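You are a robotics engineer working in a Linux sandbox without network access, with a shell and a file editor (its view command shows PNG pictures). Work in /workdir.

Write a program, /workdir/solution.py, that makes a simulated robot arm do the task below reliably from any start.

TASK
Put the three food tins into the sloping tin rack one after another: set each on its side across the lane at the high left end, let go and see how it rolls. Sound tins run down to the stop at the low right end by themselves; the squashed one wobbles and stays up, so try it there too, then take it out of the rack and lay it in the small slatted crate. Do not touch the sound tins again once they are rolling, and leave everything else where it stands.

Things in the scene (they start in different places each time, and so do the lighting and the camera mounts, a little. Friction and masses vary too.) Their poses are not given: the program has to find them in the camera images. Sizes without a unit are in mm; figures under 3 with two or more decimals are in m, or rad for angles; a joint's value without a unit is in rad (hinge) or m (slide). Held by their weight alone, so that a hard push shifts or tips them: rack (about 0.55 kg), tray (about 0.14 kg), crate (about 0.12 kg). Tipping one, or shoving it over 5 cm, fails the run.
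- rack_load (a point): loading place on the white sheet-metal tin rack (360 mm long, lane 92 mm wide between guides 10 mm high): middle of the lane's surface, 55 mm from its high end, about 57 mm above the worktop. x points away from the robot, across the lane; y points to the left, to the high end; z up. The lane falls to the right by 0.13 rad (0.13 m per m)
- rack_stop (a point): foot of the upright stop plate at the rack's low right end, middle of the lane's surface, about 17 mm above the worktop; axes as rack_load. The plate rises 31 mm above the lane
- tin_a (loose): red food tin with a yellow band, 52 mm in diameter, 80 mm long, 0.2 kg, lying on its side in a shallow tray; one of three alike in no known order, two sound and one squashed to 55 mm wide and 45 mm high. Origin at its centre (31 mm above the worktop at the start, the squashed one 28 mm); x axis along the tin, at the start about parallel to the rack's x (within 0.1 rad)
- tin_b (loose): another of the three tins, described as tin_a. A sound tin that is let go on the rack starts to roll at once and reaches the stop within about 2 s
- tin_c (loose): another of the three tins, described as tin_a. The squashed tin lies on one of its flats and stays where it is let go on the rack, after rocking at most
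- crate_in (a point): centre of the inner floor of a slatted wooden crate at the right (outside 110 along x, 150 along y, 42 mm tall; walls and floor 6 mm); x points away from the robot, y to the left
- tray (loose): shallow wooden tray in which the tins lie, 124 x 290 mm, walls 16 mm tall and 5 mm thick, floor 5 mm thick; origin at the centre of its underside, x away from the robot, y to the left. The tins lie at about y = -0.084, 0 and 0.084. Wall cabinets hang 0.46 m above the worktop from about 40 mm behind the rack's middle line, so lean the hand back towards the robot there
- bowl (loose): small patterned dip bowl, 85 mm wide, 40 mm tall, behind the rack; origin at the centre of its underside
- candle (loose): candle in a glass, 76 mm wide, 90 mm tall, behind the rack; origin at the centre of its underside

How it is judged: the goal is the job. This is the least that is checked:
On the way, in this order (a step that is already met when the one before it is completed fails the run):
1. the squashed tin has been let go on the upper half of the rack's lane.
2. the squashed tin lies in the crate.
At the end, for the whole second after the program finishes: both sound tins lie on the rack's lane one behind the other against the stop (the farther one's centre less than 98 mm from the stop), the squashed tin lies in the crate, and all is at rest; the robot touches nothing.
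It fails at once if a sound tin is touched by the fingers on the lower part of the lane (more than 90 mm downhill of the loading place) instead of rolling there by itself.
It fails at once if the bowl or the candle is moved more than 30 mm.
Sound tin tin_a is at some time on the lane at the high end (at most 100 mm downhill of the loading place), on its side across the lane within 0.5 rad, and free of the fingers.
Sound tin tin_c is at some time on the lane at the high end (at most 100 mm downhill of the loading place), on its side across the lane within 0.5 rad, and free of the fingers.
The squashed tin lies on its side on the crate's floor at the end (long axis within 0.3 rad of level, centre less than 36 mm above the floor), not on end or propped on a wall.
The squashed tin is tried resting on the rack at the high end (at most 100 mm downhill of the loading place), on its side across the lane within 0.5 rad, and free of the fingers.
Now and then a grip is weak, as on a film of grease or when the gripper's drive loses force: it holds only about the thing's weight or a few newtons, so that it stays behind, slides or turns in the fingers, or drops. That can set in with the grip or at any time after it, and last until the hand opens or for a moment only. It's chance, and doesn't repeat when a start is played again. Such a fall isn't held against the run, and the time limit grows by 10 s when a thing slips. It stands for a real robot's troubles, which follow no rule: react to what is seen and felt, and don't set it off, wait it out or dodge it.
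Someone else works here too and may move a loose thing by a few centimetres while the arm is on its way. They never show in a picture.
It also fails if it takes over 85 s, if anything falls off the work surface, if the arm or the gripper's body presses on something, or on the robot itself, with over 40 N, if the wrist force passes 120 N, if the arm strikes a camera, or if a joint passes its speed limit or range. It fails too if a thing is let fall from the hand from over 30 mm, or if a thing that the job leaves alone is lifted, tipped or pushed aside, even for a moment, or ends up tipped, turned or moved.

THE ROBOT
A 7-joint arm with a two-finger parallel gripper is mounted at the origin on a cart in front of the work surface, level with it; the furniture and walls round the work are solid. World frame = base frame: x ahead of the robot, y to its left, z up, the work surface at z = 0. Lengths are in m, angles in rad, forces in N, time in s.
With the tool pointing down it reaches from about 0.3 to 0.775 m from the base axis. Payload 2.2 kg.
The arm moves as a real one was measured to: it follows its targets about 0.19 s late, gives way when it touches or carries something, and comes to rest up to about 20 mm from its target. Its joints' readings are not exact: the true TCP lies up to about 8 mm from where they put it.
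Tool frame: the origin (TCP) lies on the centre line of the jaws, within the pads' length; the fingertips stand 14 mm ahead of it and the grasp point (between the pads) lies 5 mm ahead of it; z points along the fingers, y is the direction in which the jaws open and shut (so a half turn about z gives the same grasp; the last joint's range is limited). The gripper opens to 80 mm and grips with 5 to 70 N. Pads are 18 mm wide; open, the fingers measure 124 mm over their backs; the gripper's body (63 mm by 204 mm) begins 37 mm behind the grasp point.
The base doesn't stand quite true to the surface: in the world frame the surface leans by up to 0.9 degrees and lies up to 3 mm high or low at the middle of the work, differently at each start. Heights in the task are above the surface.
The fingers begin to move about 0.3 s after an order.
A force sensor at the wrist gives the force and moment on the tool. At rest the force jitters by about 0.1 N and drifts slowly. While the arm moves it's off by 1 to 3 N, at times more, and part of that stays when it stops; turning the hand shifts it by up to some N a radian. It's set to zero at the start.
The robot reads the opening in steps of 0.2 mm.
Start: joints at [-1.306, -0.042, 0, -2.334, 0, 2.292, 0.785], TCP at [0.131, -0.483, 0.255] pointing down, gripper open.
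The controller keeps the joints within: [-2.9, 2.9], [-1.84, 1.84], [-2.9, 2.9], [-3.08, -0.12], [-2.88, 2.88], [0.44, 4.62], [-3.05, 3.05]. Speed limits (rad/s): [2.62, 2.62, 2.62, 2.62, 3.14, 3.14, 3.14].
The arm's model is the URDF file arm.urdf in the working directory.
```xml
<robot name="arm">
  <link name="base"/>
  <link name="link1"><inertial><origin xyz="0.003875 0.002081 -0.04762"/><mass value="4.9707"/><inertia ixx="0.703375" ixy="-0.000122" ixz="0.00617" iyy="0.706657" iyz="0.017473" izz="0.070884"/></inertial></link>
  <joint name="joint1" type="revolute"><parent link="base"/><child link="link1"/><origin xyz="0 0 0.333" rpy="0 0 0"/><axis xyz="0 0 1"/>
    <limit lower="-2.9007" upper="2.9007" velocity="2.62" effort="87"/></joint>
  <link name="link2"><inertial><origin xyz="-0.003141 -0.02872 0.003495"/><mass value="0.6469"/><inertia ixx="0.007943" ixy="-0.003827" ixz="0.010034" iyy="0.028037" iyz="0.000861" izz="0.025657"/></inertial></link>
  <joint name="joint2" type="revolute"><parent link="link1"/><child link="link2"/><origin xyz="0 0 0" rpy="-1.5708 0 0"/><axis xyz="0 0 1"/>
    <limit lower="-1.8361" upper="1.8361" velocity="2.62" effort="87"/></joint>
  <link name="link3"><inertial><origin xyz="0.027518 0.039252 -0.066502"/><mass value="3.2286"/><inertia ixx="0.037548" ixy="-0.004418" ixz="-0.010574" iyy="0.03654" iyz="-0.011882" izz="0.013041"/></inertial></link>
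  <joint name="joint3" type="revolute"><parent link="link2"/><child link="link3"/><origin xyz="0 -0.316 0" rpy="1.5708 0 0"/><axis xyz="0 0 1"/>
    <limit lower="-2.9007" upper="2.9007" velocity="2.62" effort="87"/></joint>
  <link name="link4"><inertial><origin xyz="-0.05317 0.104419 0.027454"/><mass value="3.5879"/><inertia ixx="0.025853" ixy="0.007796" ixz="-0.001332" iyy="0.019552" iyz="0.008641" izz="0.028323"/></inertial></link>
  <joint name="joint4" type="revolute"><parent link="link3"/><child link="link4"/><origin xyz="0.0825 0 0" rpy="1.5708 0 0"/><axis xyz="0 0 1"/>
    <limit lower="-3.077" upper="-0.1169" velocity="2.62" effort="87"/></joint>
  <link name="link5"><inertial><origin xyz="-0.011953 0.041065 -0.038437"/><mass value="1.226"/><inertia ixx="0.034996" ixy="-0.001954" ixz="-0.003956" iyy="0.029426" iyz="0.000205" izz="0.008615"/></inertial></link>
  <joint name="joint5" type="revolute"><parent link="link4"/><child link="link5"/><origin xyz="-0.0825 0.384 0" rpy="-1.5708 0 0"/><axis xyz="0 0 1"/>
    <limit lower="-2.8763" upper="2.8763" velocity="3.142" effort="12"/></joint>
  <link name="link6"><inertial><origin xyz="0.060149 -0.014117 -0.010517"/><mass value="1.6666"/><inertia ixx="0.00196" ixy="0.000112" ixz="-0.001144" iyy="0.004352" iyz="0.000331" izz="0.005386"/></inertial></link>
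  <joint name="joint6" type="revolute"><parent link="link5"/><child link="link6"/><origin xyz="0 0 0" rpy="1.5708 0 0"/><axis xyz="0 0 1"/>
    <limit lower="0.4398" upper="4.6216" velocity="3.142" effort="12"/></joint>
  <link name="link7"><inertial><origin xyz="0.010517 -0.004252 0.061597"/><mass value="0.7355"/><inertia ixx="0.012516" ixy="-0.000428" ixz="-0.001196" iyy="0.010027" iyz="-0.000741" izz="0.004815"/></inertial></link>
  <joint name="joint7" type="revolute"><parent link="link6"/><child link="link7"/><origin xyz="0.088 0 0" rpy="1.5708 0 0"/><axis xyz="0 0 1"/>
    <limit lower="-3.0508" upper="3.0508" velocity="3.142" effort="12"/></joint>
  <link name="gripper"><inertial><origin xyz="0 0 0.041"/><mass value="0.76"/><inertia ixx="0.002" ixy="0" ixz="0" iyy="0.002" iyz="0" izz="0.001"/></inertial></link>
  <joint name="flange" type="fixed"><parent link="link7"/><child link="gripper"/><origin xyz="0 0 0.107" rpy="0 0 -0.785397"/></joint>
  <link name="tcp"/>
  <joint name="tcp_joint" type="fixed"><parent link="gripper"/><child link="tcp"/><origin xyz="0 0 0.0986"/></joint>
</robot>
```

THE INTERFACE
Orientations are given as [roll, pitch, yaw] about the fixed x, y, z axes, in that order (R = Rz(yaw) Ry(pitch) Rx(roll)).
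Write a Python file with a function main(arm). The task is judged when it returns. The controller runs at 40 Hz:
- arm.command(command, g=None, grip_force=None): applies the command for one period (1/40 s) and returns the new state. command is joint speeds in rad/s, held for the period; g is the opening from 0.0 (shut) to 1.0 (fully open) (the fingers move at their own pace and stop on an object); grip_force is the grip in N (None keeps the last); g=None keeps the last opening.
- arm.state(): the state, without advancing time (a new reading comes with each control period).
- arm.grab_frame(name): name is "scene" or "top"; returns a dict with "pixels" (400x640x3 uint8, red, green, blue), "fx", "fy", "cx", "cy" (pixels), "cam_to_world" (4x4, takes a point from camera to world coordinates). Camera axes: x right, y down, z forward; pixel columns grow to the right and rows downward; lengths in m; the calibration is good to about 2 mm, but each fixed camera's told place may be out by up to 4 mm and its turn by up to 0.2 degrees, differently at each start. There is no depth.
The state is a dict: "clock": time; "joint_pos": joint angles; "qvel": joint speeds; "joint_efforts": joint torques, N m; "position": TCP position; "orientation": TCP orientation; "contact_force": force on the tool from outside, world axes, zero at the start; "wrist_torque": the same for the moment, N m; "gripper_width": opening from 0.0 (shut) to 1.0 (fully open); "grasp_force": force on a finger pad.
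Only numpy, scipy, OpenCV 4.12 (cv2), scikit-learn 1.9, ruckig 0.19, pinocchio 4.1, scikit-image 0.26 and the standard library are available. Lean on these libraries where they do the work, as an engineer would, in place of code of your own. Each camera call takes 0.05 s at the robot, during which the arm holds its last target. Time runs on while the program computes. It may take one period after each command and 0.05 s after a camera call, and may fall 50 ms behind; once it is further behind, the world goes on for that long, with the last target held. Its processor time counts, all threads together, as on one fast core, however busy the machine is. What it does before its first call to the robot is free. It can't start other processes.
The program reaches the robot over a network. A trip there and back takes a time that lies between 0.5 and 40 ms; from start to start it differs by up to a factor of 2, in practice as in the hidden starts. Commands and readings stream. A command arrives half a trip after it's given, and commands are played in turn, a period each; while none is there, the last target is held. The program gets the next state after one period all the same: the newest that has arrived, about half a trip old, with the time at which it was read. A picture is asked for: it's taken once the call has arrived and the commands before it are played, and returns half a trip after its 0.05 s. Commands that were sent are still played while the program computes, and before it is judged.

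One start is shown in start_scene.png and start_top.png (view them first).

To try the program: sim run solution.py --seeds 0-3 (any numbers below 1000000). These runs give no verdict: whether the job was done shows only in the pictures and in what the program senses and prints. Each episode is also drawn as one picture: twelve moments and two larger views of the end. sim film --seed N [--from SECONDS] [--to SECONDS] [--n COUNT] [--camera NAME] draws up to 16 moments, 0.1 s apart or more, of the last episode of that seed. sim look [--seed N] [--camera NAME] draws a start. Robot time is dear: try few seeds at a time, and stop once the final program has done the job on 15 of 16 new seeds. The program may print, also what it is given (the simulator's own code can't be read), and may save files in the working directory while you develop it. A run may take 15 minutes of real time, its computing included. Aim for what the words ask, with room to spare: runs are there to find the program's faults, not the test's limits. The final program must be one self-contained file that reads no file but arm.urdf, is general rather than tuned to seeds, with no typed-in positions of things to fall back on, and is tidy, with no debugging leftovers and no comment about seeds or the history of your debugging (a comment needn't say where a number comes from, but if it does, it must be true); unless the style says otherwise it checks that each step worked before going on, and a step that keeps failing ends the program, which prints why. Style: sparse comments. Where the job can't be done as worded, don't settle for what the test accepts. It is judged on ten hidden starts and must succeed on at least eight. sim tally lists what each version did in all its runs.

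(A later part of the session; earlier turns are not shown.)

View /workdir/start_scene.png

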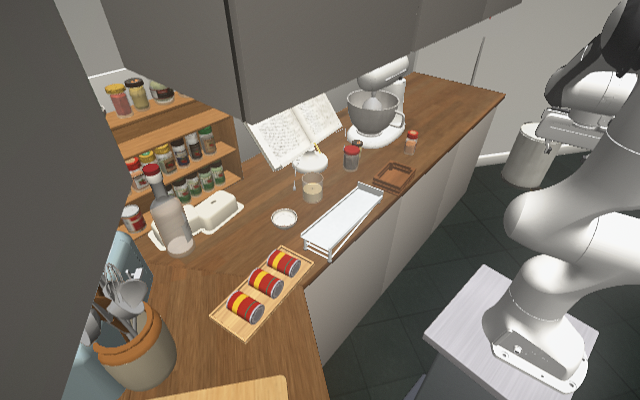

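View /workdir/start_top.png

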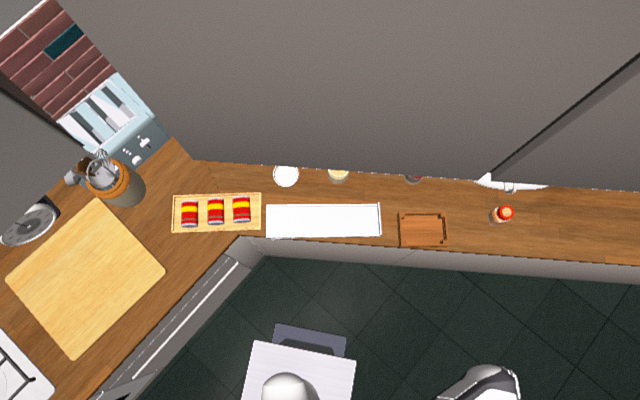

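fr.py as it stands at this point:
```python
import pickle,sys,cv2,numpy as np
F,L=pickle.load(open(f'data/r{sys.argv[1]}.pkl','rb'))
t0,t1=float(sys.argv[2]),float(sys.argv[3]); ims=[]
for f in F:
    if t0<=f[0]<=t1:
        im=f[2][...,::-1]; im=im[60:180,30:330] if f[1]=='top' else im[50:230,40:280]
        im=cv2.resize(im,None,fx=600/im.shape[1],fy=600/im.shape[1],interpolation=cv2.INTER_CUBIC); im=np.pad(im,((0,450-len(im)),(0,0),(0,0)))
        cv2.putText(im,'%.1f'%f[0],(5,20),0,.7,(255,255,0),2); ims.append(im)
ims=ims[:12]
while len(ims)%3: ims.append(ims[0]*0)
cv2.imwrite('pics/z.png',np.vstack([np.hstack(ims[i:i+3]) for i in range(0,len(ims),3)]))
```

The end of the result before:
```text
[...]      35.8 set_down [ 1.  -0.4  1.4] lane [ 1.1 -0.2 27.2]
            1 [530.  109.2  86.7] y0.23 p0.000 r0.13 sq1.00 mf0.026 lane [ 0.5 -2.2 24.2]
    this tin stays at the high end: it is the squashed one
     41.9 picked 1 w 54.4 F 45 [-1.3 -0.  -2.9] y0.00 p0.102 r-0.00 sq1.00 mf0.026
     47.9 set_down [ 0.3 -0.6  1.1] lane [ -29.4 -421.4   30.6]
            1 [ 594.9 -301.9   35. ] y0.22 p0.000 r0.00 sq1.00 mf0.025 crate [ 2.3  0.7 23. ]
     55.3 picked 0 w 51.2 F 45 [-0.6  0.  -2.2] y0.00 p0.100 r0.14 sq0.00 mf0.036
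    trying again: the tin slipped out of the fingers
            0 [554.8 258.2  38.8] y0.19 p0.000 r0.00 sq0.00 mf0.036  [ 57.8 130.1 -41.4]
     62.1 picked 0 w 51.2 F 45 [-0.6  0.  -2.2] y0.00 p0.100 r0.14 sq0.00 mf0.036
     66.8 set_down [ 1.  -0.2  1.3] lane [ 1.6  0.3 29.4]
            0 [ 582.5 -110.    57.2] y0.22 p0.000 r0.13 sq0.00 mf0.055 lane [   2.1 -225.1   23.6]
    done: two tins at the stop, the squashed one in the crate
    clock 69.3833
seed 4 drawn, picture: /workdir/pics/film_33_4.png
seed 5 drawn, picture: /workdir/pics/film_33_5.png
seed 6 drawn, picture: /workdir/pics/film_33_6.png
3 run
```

```bash
cd /workdir; python3 fr.py 317296 15 16.5; sim film --seed 4 --from 12.9 --to 14.4 --n 12
```

View /workdir/pics/z.png

```text
picture: /workdir/pics/part_4_4.png
```

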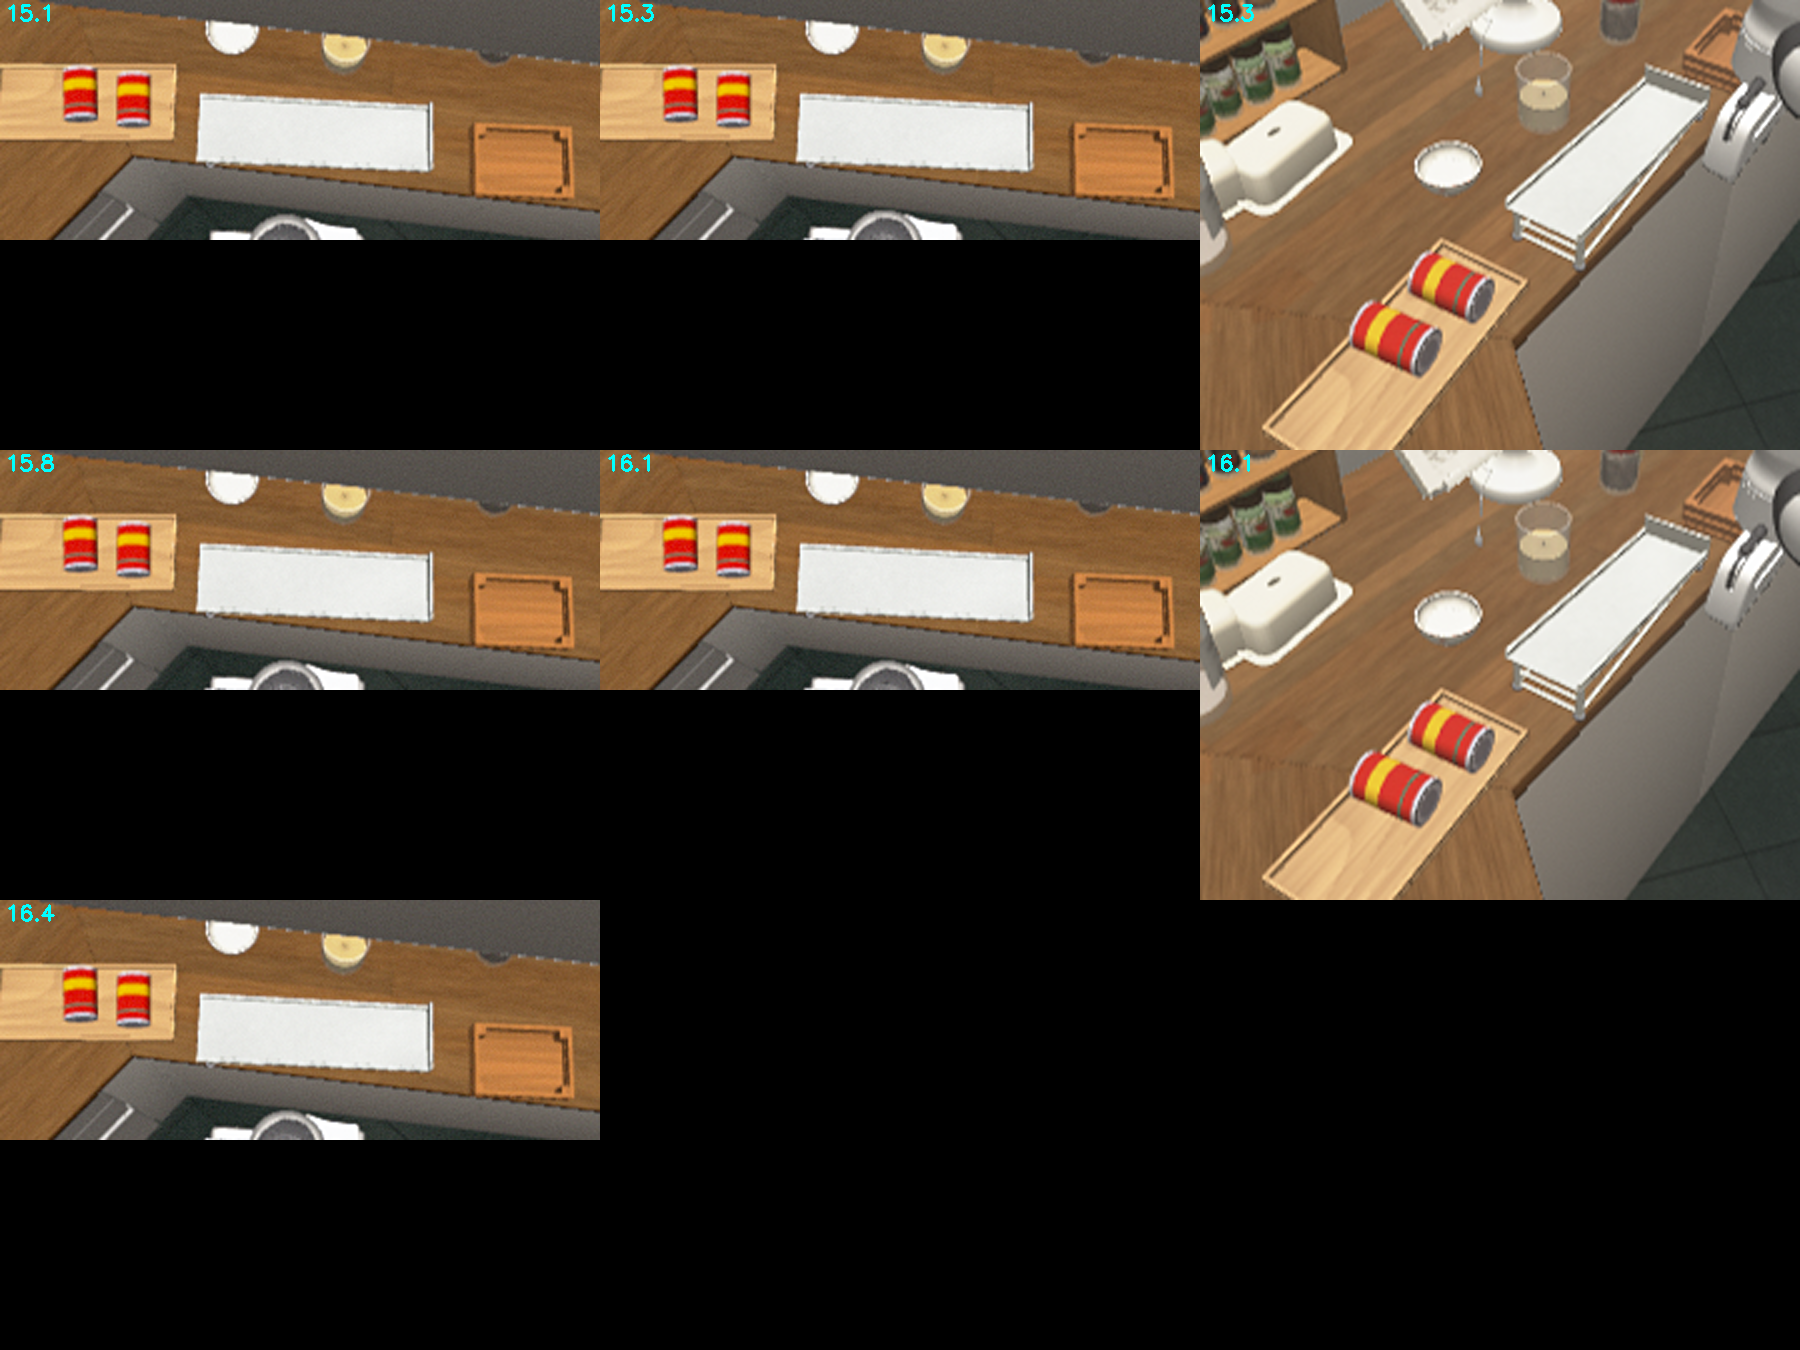

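View /workdir/pics/part_4_4.png

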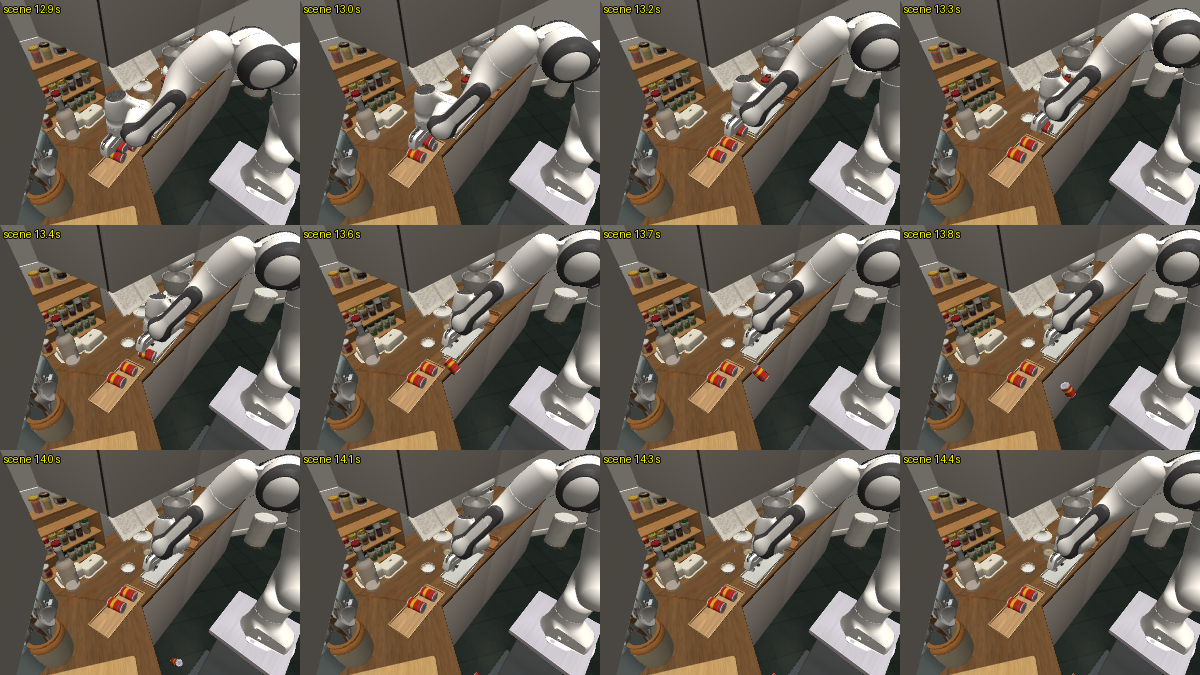

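```bash
cd /workdir; sed -n '1,60p;330,800p' solution.py; awk 'length>120' solution.py; python3 -m pyflakes solution.py
```

```text
"""Try three tins on the sloping rack and lay the one that does not roll in the crate.

A hand pose is [x, y, z, yaw, lean, roll] of the grasp point. Positive lean takes the wrist
back towards the robot; positive roll raises the left end of the gripper's body.
"""
from collections import Counter
from dataclasses import dataclass, replace

import cv2
import numpy as np
import pinocchio as pin
from scipy.optimize import least_squares, linear_sum_assignment
from scipy.special import expit

DT = 1 / 40
UP = np.array([0.0, 0.0, 1.0])

SLOPE = 0.13
LOAD_HEIGHT = 0.057
LANE_UP, LANE_DOWN = 0.055, 0.305
LANE_HALF, RACK_HALF = 0.046, 0.0515
GUIDE_HEIGHT, STOP_HEIGHT = 0.010, 0.031
HIGH_END = 0.07
CRATE_HALF = np.array([0.055, 0.075])
CRATE_HEIGHT, CRATE_WALL = 0.042, 0.006
TRAY_FLOOR = 0.005

TIN_HALF = 0.040
ROUND, SQUASHED = np.array([0.026, 0.026]), np.array([0.0275, 0.0225])
ROUND_LABEL, SQUASHED_LABEL = np.array([0.0253, 0.0248]), np.array([0.0272, 0.0223])
RED_BANDS = ((-0.0354, -0.0245), (-0.0195, 0.0027), (0.0218, 0.0354))

GRASP_POINT = 0.005
FINGERTIP, FINGER_THICKNESS = 0.009, 0.013
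PALM, BODY_HALF = 0.037, np.array([0.0315, 0.102])
# What of the hand can hide a tin: the body, and the finger nearer the oblique camera.
HAND_BOXES = np.array([[(-0.024, -0.102, PALM), (0.024, 0.102, 0.13)],
                       [(-0.013, 0.022, -0.012), (0.013, 0.058, PALM)]])
FULL_OPENING = 0.080
GRIP_FORCE = 45.0
SQUASHED_GRIP = 0.0528
LEAN = 0.10
GRIP_ABOVE_AXIS = 0.002
CARRY_HEIGHT = 0.120
MAX_TRIES = 5

# Joint servo model: stiffness and damping per joint and at the tool, and dry friction.
JOINT_K, TOOL_K = np.array([46, 28, 39, 24, 64, 47, 18.0]), np.repeat([305, 17.0], 3)
JOINT_D, TOOL_D = np.array([6, 5.2, 2.4, 5.3, 6.7, 4.4, 2]), np.repeat([31, 2.6], 3)
FRICTION = np.array([0.76, 1.05, 0.61, 0.87, 1.28, 1.30, 0.63])
DELAY_STEPS = 4


class GiveUp(Exception):
    """The job cannot go on."""


class Retry(Exception):
    """A step went wrong; look again and repeat it."""

            uv = uv[np.all((uv >= 0) & (uv < view.red.shape[::-1]), 1)]
            rays = view.rays(uv)
            near = draw_label(view.eye, rays, tin, pixel, [(-TIN_HALF - margin, TIN_HALF + margin)], margin) > 0.3
            near[near] = ~view.hidden(rays[near])
            patches.append((view.eye, rays[near], pixel * softness, view.red[uv[near, 1], uv[near, 0]]))

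        def residual(y):
            trial = guess.adjusted(scale @ y)
            r = np.concatenate([draw_label(eye, rays, trial, blur) - seen for eye, rays, blur, seen in patches])
            return np.r_[0.5 * y, r / (1 + 4 * r * r) ** 0.25]

        fit = least_squares(residual, x, max_nfev=12, ftol=1e-3)
        x = fit.x
    red_seen = sum(patch[3].sum() for patch in patches)
    misfit = np.sum(fit.fun[len(x):] ** 2) / red_seen if red_seen > 25 else np.inf
    return replace(guess.adjusted(scale @ x), misfit=misfit)


class Robot:
    """Cartesian motion with friction compensation, and the gripper."""

    def __init__(self, arm):
        self.arm = arm
        self.model = pin.buildModelFromUrdf("arm.urdf")
        self.data = self.model.createData()
        self.tcp = self.model.getFrameId("tcp")
        self.state = arm.state()
        self.sent = np.array(self.state["joint_pos"], float)
        self.trim = np.zeros(7)
        self.opening = FULL_OPENING
        self.held_width = None
        self.halt()

    @property
    def width(self):
        return self.state["gripper_width"] * FULL_OPENING

    @property
    def force(self):
        return np.asarray(self.state["contact_force"])

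    def measured(self):
        roll, pitch, yaw = self.state["orientation"]
        point = self.state["position"] + GRASP_POINT * rot(yaw, pitch, roll)[:, 2]
        return np.r_[point, yaw, -pitch, roll % (2 * np.pi) - np.pi]

    def limbs(self):
        """Spheres that cover the forearm and the wrist."""
        pin.forwardKinematics(self.model, self.data, np.asarray(self.state["joint_pos"], float))
        forearm, wrist = self.data.oMi[5], self.data.oMi[7]
        spheres = [(forearm.act(np.array([0, 0.07, z])), 0.055) for z in (0, -0.05, -0.1, -0.15)]
        spheres += [(forearm.act(np.array([0, 0, z])), 0.065) for z in (0, -0.2, -0.26, -0.32, -0.38)]
        return spheres + [(wrist.act(np.array([0, 0, z])), 0.055) for z in (-0.04, 0, 0.04, 0.08)]

    def halt(self):
        """Take the place where the arm is as its goal."""
        self.pose, self.q = self.measured(), np.array(self.state["joint_pos"], float)
        self.speed, self.past = np.zeros(7), [self.q] * DELAY_STEPS

    def jacobian(self, q):
        return pin.computeFrameJacobian(self.model, self.data, q, self.tcp, pin.LOCAL_WORLD_ALIGNED)

    def solve(self, pose):
        R = hand_axes(pose) @ rot(roll=np.pi)
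        p, q = pose[:3] - GRASP_POINT * R[:, 2], self.q.copy()
        for _ in range(2):
            J = np.vstack([self.jacobian(q), np.eye(7)[2]])
            now = pin.updateFramePlacement(self.model, self.data, self.tcp)
            q += np.linalg.solve(J, np.r_[p - now.translation, pin.log3(R @ now.rotation.T), 0])
        if np.any(q < self.model.lowerPositionLimit + 0.08) or np.any(q > self.model.upperPositionLimit - 0.08):
            raise GiveUp("the pose needed is out of the joints' range")
        return q

    def step(self, pose):
        q = self.solve(pose)
        speed = (q - self.q) / DT
        acceleration = np.clip((speed - self.speed) / DT, -6, 6)
        self.pose, self.q, self.speed, self.past = pose, q, speed, self.past[1:] + [q]
        error = self.past[0] - self.state["joint_pos"]
        self.trim = np.clip(self.trim + 3 * DT * np.clip(error, -0.004, 0.004), -0.03, 0.03)
        J = self.jacobian(q)
        stiffness = np.diag(JOINT_K) + J.T @ (TOOL_K[:, None] * J)
        damping = np.diag(JOINT_D) + J.T @ (TOOL_D[:, None] * J)
        torque = (damping @ speed + pin.crba(self.model, self.data, q) @ acceleration
                  + FRICTION * np.clip((error + 0.2 * speed) / 0.001, -1, 1))
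        target = q + self.trim + 0.5 * error + np.linalg.solve(stiffness, torque)
        command = np.clip((target - self.sent) / DT, -1.8, 1.8)
        self.sent += command * DT
        self.state = self.arm.command(command, self.opening / FULL_OPENING, GRIP_FORCE)
        if self.held_width and self.width < self.held_width - 0.012:
            self.opening, self.held_width = self.held_width + 0.012, None
            raise Retry("the tin slipped out of the fingers")

    def wait(self, seconds):
        for _ in range(round(seconds / DT)):
            self.step(self.pose)

    def move(self, *goals, speed=0.45, guard=15.0):
        """Blend minimum-jerk legs through the goals; stop and return False on meeting resistance."""
        start, base = self.pose, self.force
        legs = np.diff(np.vstack([start, *goals]), axis=0)
        length = np.linalg.norm(legs[:, :3], axis=1)
        turn = np.abs(legs[:, 3:]).max(1)
        spans = np.max([np.sqrt(4.5 * length), 1.875 * length / speed, np.sqrt(1.5 * turn), 1.3 * turn], 0) + 0.1
        begins = np.r_[0, np.cumsum(spans[:-1] - 0.4 * np.minimum(spans[:-1], spans[1:]))]

        def path(t):
            s = np.clip((t - begins) / spans, 0, 1)
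            return start + (s ** 3 * (10 - 15 * s + 6 * s * s)) @ legs

        for t in np.arange(DT, begins[-1] + spans[-1] + DT, DT):
            try:
                self.step(path(t))
            except Retry:
                for braking in t + DT * np.cumsum(np.linspace(1, 0, 14)):
                    self.step(path(braking))
                raise
            if np.linalg.norm(self.force - base) > guard:
                self.halt()
                return False
        return True

    def go(self, *goals):
        if not self.move(*goals):
            raise Retry("the hand met something on its way")

    def settle(self):
        self.wait(0.15)
        for _ in range(24):
            if np.linalg.norm((self.measured() - self.pose)[:3]) < 0.0012:
                return
            self.step(self.pose)

    def feel_down(self, lowest):
        """Creep down; return the height at which something bears the hand, or None."""
        forces, speed = [self.force[2]], 0.0
        while self.pose[2] > lowest:
            speed = min(speed + 0.003, 0.02)
            self.step(at_height(self.pose, self.pose[2] - speed * DT))
            forces.append(self.force[2])
            if min(forces[-2:]) - np.median(forces[:10]) > 3.0:
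                self.halt()
                return self.pose[2]
        return None

    def set_fingers(self, opening):
        """Move the fingers and wait until they have arrived or stopped on something."""
        self.opening, self.held_width = opening, None
        widths = []
        for i in range(70):
            self.step(self.pose)
            widths.append(self.width)
            if abs(self.width - opening) < 0.001 or (i > 18 and np.ptp(widths[-4:]) < 0.0003):
                return


def pose_to_lay(held, site, sidestep):
    """The hand's pose that lays the held tin at the site's place, moved along the tin by sidestep."""
    sense = np.cos(held.yaw)
    pose = np.r_[0, 0, 0, site.yaw, np.clip(sense * held.pitch, -0.1, 0.45), site.slope - sense * held.roll]
    centre = site.place + rot(site.yaw, 0, site.slope) @ [sidestep, 0, held.radii[1]]
    pose[:3] = centre - hand_axes(pose) @ held.centre
    return pose


class Job:
    def __init__(self, arm):
        self.arm, self.robot = arm, Robot(arm)
        self.shift = {"top": np.zeros(3), "scene": np.zeros(3)}
        self.worktop = 0.0
        self.rack = self.crate = self.crate_parallax = self.over_tray = None
        self.tins = []
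        self.handled = self.grasp = None
        self.wide = None  # the tin that felt squashed between the fingers
        self.stayer = None  # the tin that stayed at the high end

    def look(self, name):
        return View(self.arm.grab_frame(name), self.shift[name], self.robot.measured(), self.robot.limbs())

    def raised(self, pose):
        return at_height(pose, max(pose[2], self.worktop + CARRY_HEIGHT))

    def over_rack(self):
        return self.raised(np.r_[self.rack.place, self.rack.yaw, LEAN, SLOPE])

    def park_pose(self):
        """In front of the rack, out of both cameras' way."""
        return np.r_[self.rack.world([-0.17, -0.09, 0])[:2], self.worktop + 0.16, self.rack.yaw, LEAN, 0]

    def locate_rack_and_crate(self, top):
        self.rack = (self.rack and fit_rack(top, self.rack, True)) or find_rack(top, self.worktop) or self.rack
        if self.rack is None:
            raise GiveUp("the rack is not to be seen")
        yaws = self.rack.yaw + np.arange(-0.3, 0.301, 0.025)
        self.crate = find_crate(top, self.rack, self.worktop, yaws) or self.crate
        if self.crate is None:
            raise GiveUp("the crate is not to be seen")

    def rack_unmoved(self, scene):
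        seen = fit_rack(scene, self.rack, False)
        return seen is not None and np.linalg.norm(seen.place - self.rack.place) < 0.004

    def crate_offset(self, scene):
        seen = find_crate(scene, self.rack, self.worktop, [self.crate.yaw])
        return self.crate.local(seen.place) if seen else np.full(3, np.nan)

    def crate_unmoved(self, scene):
        return np.all(np.abs(self.crate_offset(scene) - self.crate_parallax)[:2] < [0.005, 0.009])

    def align_cameras(self):
        """Shift both cameras so that they agree on the loading place."""
        self.locate_rack_and_crate(self.look("top"))
        from_side = fit_rack(self.look("scene"), self.rack, False)
        if from_side is None:
            raise GiveUp("the two cameras do not agree on the rack")
        half = (from_side.place - self.rack.place) / 2
        self.shift = {"top": half, "scene": -half}
        self.rack.place += half
        self.crate.place += half
        self.crate_parallax = self.crate_offset(self.look("scene"))

    def feel_lane(self):
        """Touch the lane with shut fingers to learn its height as the arm reads it."""
        robot = self.robot
        robot.opening = 0.0
        for _ in range(MAX_TRIES):
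            # Behind the lane's middle the rack stands firm even with a front foot off the worktop.
            touch = np.r_[self.rack.world([0.02, -0.13, FINGERTIP * (1 + LEAN)]), self.rack.yaw, LEAN, SLOPE]
            robot.go(at_height(self.park_pose(), 0.2), self.raised(touch), at_height(touch, touch[2] + 0.024))
            robot.settle()
            if self.rack_unmoved(self.look("scene")):
                height = robot.feel_down(touch[2] - 0.02)
                if height is not None:
                    break
            print("the rack is no longer where it was seen")
            robot.go(self.raised(robot.pose), self.park_pose())
            self.locate_rack_and_crate(self.look("top"))
        else:
            raise GiveUp("the lane could not be felt")
        robot.opening = FULL_OPENING
        self.worktop = height - touch[2]
        for point in (self.rack.place, self.crate.place, *self.shift.values()):
            point[2] += self.worktop

    def locate_tin(self, top, scene, pixel, yaw, squash):
        """Fit a spotted tin; its squash is estimated as well when given as None."""
        def centre(support):
            return top.on_plane(pixel[None], support + 0.046)[0] - 0.022 * UP

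        free = float(squash is None)
        tin = Tin(centre(self.worktop + TRAY_FLOOR), yaw, squash=0.4 if free else squash)
        if self.rack.covers(tin.centre):
            lane = self.rack.world(self.rack.local(tin.centre) * [1, 1, 0])[2]
            tin = replace(tin, centre=centre(lane), roll=SLOPE * np.cos(yaw - self.rack.yaw))
        tin = fit_tin([top], tin, [0.01, 0.01, 0, 0.2, 0, 0.3 * free])
        if self.crate.holds(tin) or (self.on_lower_lane(tin) and not squash):
            return tin
        spread = [0.01, 0.01, 0.01, 0.2, 0.15, 0.7 * free]
        best = fit_tin([top, scene], tin, spread)
        sight = (top.eye - tin.centre) / (top.eye - tin.centre)[2]
        for rise in (0.015, 0.03, 0.045):
            if best.misfit > 0.08:
                other = fit_tin([top, scene], replace(tin, centre=tin.centre + rise * sight), spread)
                best = min(best, other, key=lambda t: t.misfit)
        return best if abs(best.pitch) > 0.06 else replace(best, pitch=0.0)

    def survey(self):
        """Stand back, wait until the tins are still, and find everything."""
        robot = self.robot
        robot.go(self.raised(robot.pose), self.park_pose())
        top = self.look("top")
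        for _ in range(20):
            robot.wait(0.2)
            before, top = top, self.look("top")
            if np.count_nonzero(cv2.blur(np.abs(top.red - before.red), (2, 2)) > 0.4) < 8:
                break
        scene = self.look("scene")
        self.locate_rack_and_crate(top)
        spots = spot_tins(top, self.rack, self.worktop + 0.06)
        if len(spots) < 3:
            raise Retry(f"only {len(spots)} of the tins can be seen")
        if self.tins:
            cost = [[np.sum((top.project(tin.centre) - pixel) ** 2) * (i != self.handled) for pixel, _ in spots]
                    for i, tin in enumerate(self.tins)]
            spots = [spots[j] for j in linear_sum_assignment(cost)[1]]
        self.tins = [self.locate_tin(top, scene, *spot, None if self.wide is None else float(i == self.wide))
                     for i, spot in enumerate(spots)]
        if self.over_tray is None:
            self.over_tray = self.raised(np.r_[np.mean([t.centre for t in self.tins], 0), self.rack.yaw, LEAN, 0])

    def on_lower_lane(self, tin):
        return self.rack.covers(tin.centre) and self.rack.local(tin.centre)[1] < -HIGH_END

    def seated(self, tin):
        """Whether the tin lies across the lane, down between the guides, at the high end."""
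        x, y, z = self.rack.local(tin.centre)
        return (abs(x) < 0.013 and -HIGH_END < y < LANE_UP and z < tin.radii[1] + 0.004
                and abs(half_turn(tin.yaw - self.rack.yaw)) < 0.3)

    def plan_grasp(self, i):
        """The hand's pose for tin i, the room under the gripper's body, and the gap beside the tin."""
        tin = self.tins[i]
        others = np.vstack([t.outline() for j, t in enumerate(self.tins) if j != i])
        obstacles = np.vstack([others, self.rack.outline(), self.crate.outline()])
        yaw = self.rack.yaw + half_turn(tin.yaw - self.rack.yaw)
        sense = np.cos(yaw - tin.yaw)
        lean = np.clip(LEAN - sense * tin.pitch, -0.1, 0.45)
        options = []
        for roll in np.arange(-0.24, 0.241, 0.02):
            for rise in (GRIP_ABOVE_AXIS, GRIP_ABOVE_AXIS + 0.002):
                pose = np.r_[tin.centre + rise * UP, yaw, lean, sense * tin.roll + roll]
                p = (obstacles - pose[:3]) @ hand_axes(pose)
                under = np.all(np.abs(p[:, :2]) < BODY_HALF + 0.006, 1)
                room = PALM - p[under, 2].max(initial=0)
                options.append((min(room, 0.008) - 0.01 * abs(roll) - 0.5 * rise, room, pose))
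        _, room, pose = max(options, key=lambda option: option[0])
        p = (others - tin.centre) @ rot(yaw)
        return pose, room, np.abs(p[np.abs(p[:, 0]) < 0.02, 1]).min(initial=1) - tin.radii[0]

    def pick(self, i):
        """Grip tin i; return it as it lies in the hand's axes."""
        robot, tin = self.robot, self.tins[i]
        pose, _, gap = self.plan_grasp(i)
        if self.on_lower_lane(tin):
            to_stop = self.rack.local(tin.centre)[1] + LANE_DOWN - tin.radii[0]
            if min(gap, to_stop) < FINGER_THICKNESS + 0.012:
                raise GiveUp("the squashed tin has tumbled down the lane to where no finger fits behind it")
            gap = min(gap, to_stop)
        spare = np.clip((gap - FINGER_THICKNESS) / 2, 0.005, 0.012)
        robot.opening = 2 * (tin.radii[0] + spare)
        robot.go(at_height(pose, max(pose[2] + 0.06, self.worktop + CARRY_HEIGHT) + 0.01))
        scene = self.look("scene")
        if not self.crate.covers(tin.centre) and not scene.hidden(tin.centre[None] - scene.eye)[0]:
            again = fit_tin([scene], tin, [0.01, 0.01, 0, 0.1, 0, 0])
            if np.linalg.norm(again.centre - tin.centre) > 0.005 or again.misfit > tin.misfit + 0.25:
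                raise Retry("the tin is no longer where it was seen")
        self.handled, self.grasp = i, pose
        if not (robot.move(at_height(pose, pose[2] + 0.035), guard=8) and robot.move(pose, speed=0.09, guard=6)):
            raise Retry("the hand met something above the tin")
        robot.settle()
        robot.set_fingers(0.0)
        if not 0.048 < robot.width < 0.0558 or robot.state["grasp_force"] < 0.5 * GRIP_FORCE:
            raise Retry("the grip did not take")
        robot.held_width = robot.width
        if robot.width > SQUASHED_GRIP:
            self.wide = i
        elif self.wide == i:
            self.wide = None
        hand = robot.measured()
        axes = hand_axes(hand)
        roll, pitch, yaw = pin.rpy.matrixToRpy(axes.T @ tin.axes)
        return replace(tin, centre=(tin.centre - hand[:3]) @ axes * [1, 0, 1],
                       yaw=yaw - half_turn(yaw), pitch=pitch, roll=roll, squash=float(i == self.wide))

    def inspect(self, scene, held):
        """Correct the tin's place in the hand from the end of it that the oblique camera sees."""
        axes = hand_axes(scene.hand)
        roll, pitch, yaw = pin.rpy.matrixToRpy(axes @ held.axes)
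        guess = replace(held, centre=scene.hand[:3] + axes @ held.centre, yaw=yaw, pitch=pitch, roll=roll)
        spread = [0.01, 0.004, 0.0015, 0, 0.1, 0]
        seen = fit_tin([scene], guess, spread)
        if abs(seen.pitch - guess.pitch) < 0.05:
            seen = fit_tin([scene], guess, [0.01, 0.004, 0.0012, 0, 0, 0])
        if seen.misfit > 0.08:
            fits = [fit_tin([scene], guess.adjusted(np.array([along, 0, 0, 0, pitch, 0])), spread)
                    for along in (-0.012, 0, 0.012) for pitch in (-0.2, 0, 0.2)]
            best = min(fits, key=lambda t: t.misfit)
            if best.misfit < 0.6 * seen.misfit:
                seen = best
        if seen.misfit > 0.22:
            raise Retry("the tin does not lie in the hand as it was gripped")
        _, pitch, _ = pin.rpy.matrixToRpy(axes.T @ seen.axes)
        return replace(held, centre=(seen.centre - scene.hand[:3]) @ axes * [1, 0, 1], pitch=pitch)

    def set_down(self, pose):
        """Lower the tin until it bears; return how far above the pose that is."""
        robot = self.robot
        if robot.move(at_height(pose, pose[2] + 0.015), speed=0.11, guard=5):
            robot.settle()
            if robot.feel_down(pose[2] - 0.02) is None:
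                raise Retry("nothing bears the tin where it should be set down")
        return robot.pose[2] - pose[2]

    def let_go(self):
        robot = self.robot
        robot.set_fingers(robot.width + 0.014)
        robot.go(np.r_[robot.pose[:3] + 0.045 * hand_axes(robot.pose)[:, 2], robot.pose[3:]])

    def between_guides(self, held):
        """An early touch is a guide, or a tin that has sagged in the fingers: see which."""
        scene = self.look("scene")
        centre = scene.hand[:3] + hand_axes(scene.hand) @ self.inspect(scene, held).centre
        return abs(self.rack.local(centre)[0]) < 0.0045 and self.rack_unmoved(scene)

    def carry(self, i, goal):
        """Lay tin i on the "rack" or in the "crate"."""
        robot, on_rack = self.robot, goal == "rack"
        held = self.pick(i)
        robot.go(self.raised(at_height(robot.pose, robot.pose[2] + 0.03)), self.over_rack())
        unmoved = self.rack_unmoved if on_rack else self.crate_unmoved
        sidesteps, confirmed = [0.0, 0.008, -0.008], False
        for attempt in range(MAX_TRIES):
            if attempt:
                robot.go(self.raised(robot.pose), self.over_rack())
            robot.settle()
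            held = self.inspect(self.look("scene"), held)
            site = getattr(self, goal)
            pose = pose_to_lay(held, site, sidesteps[0])
            robot.go(self.raised(pose))
            if not confirmed and not unmoved(self.look("scene")):
                print(f"the {goal} seems to have moved")
                robot.go(self.over_tray if on_rack else self.over_rack())
                self.locate_rack_and_crate(self.look("top"))
                confirmed = np.linalg.norm(getattr(self, goal).place - site.place) < 0.003
                continue
            early = self.set_down(pose)
            if early < 0.004 or (early < 0.018 and (not on_rack or self.between_guides(held))):
                return self.let_go()
            print(f"the tin met an edge of the {goal}")
            if not on_rack:
                sidesteps = sidesteps[1:] + sidesteps[:1]
        raise Retry(f"the tin finds no clear landing in the {goal}")

    def recover(self):
        """Put back a tin that is still held, and open the hand."""
        robot = self.robot
        if robot.held_width:
            try:
                robot.go(self.raised(robot.pose), self.raised(self.grasp))
                self.set_down(self.grasp)
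                self.let_go()
            except Retry as trouble:
                if robot.held_width:
                    raise GiveUp(f"the tin cannot be put back: {trouble}")
        if robot.opening == 0:
            robot.set_fingers(2 * SQUASHED[0] + 0.012)

    def next_step(self):
        """Choose (tin, goal) from what was last seen; None when no tin is left to move."""
        if self.stayer is None and self.wide is not None and self.seated(self.tins[self.wide]):
            print("this tin stays at the high end: it is the squashed one")
            self.stayer = self.wide
        if self.stayer is not None and not self.crate.holds(self.tins[self.stayer]):
            return self.stayer, "crate"
        waiting = [i for i, tin in enumerate(self.tins)
                   if i != self.stayer and (i == self.wide or not self.on_lower_lane(tin))]

        def urgency(i):
            # The likely squashed tin goes early, while no sound tin lies under its way to the crate.
            tin = self.tins[i]
            return self.rack.covers(tin.centre), min(self.plan_grasp(i)[1], 0.006), tin.squashed, -tin.centre[1]

        return (max(waiting, key=urgency), "rack") if waiting else None

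    def check_result(self):
        if self.stayer is None:
            raise GiveUp("no tin stayed at the high end")
        for i, tin in enumerate(self.tins):
            if i != self.stayer and self.rack.local(tin.centre)[1] > 0.095 - LANE_DOWN:
                raise GiveUp("a sound tin stopped short on the lane, where it may not be touched")

    def run(self):
        self.align_cameras()
        self.feel_lane()
        tries = Counter()
        while True:
            step = "survey"
            try:
                self.survey()
                step = self.next_step()
                if step is None:
```

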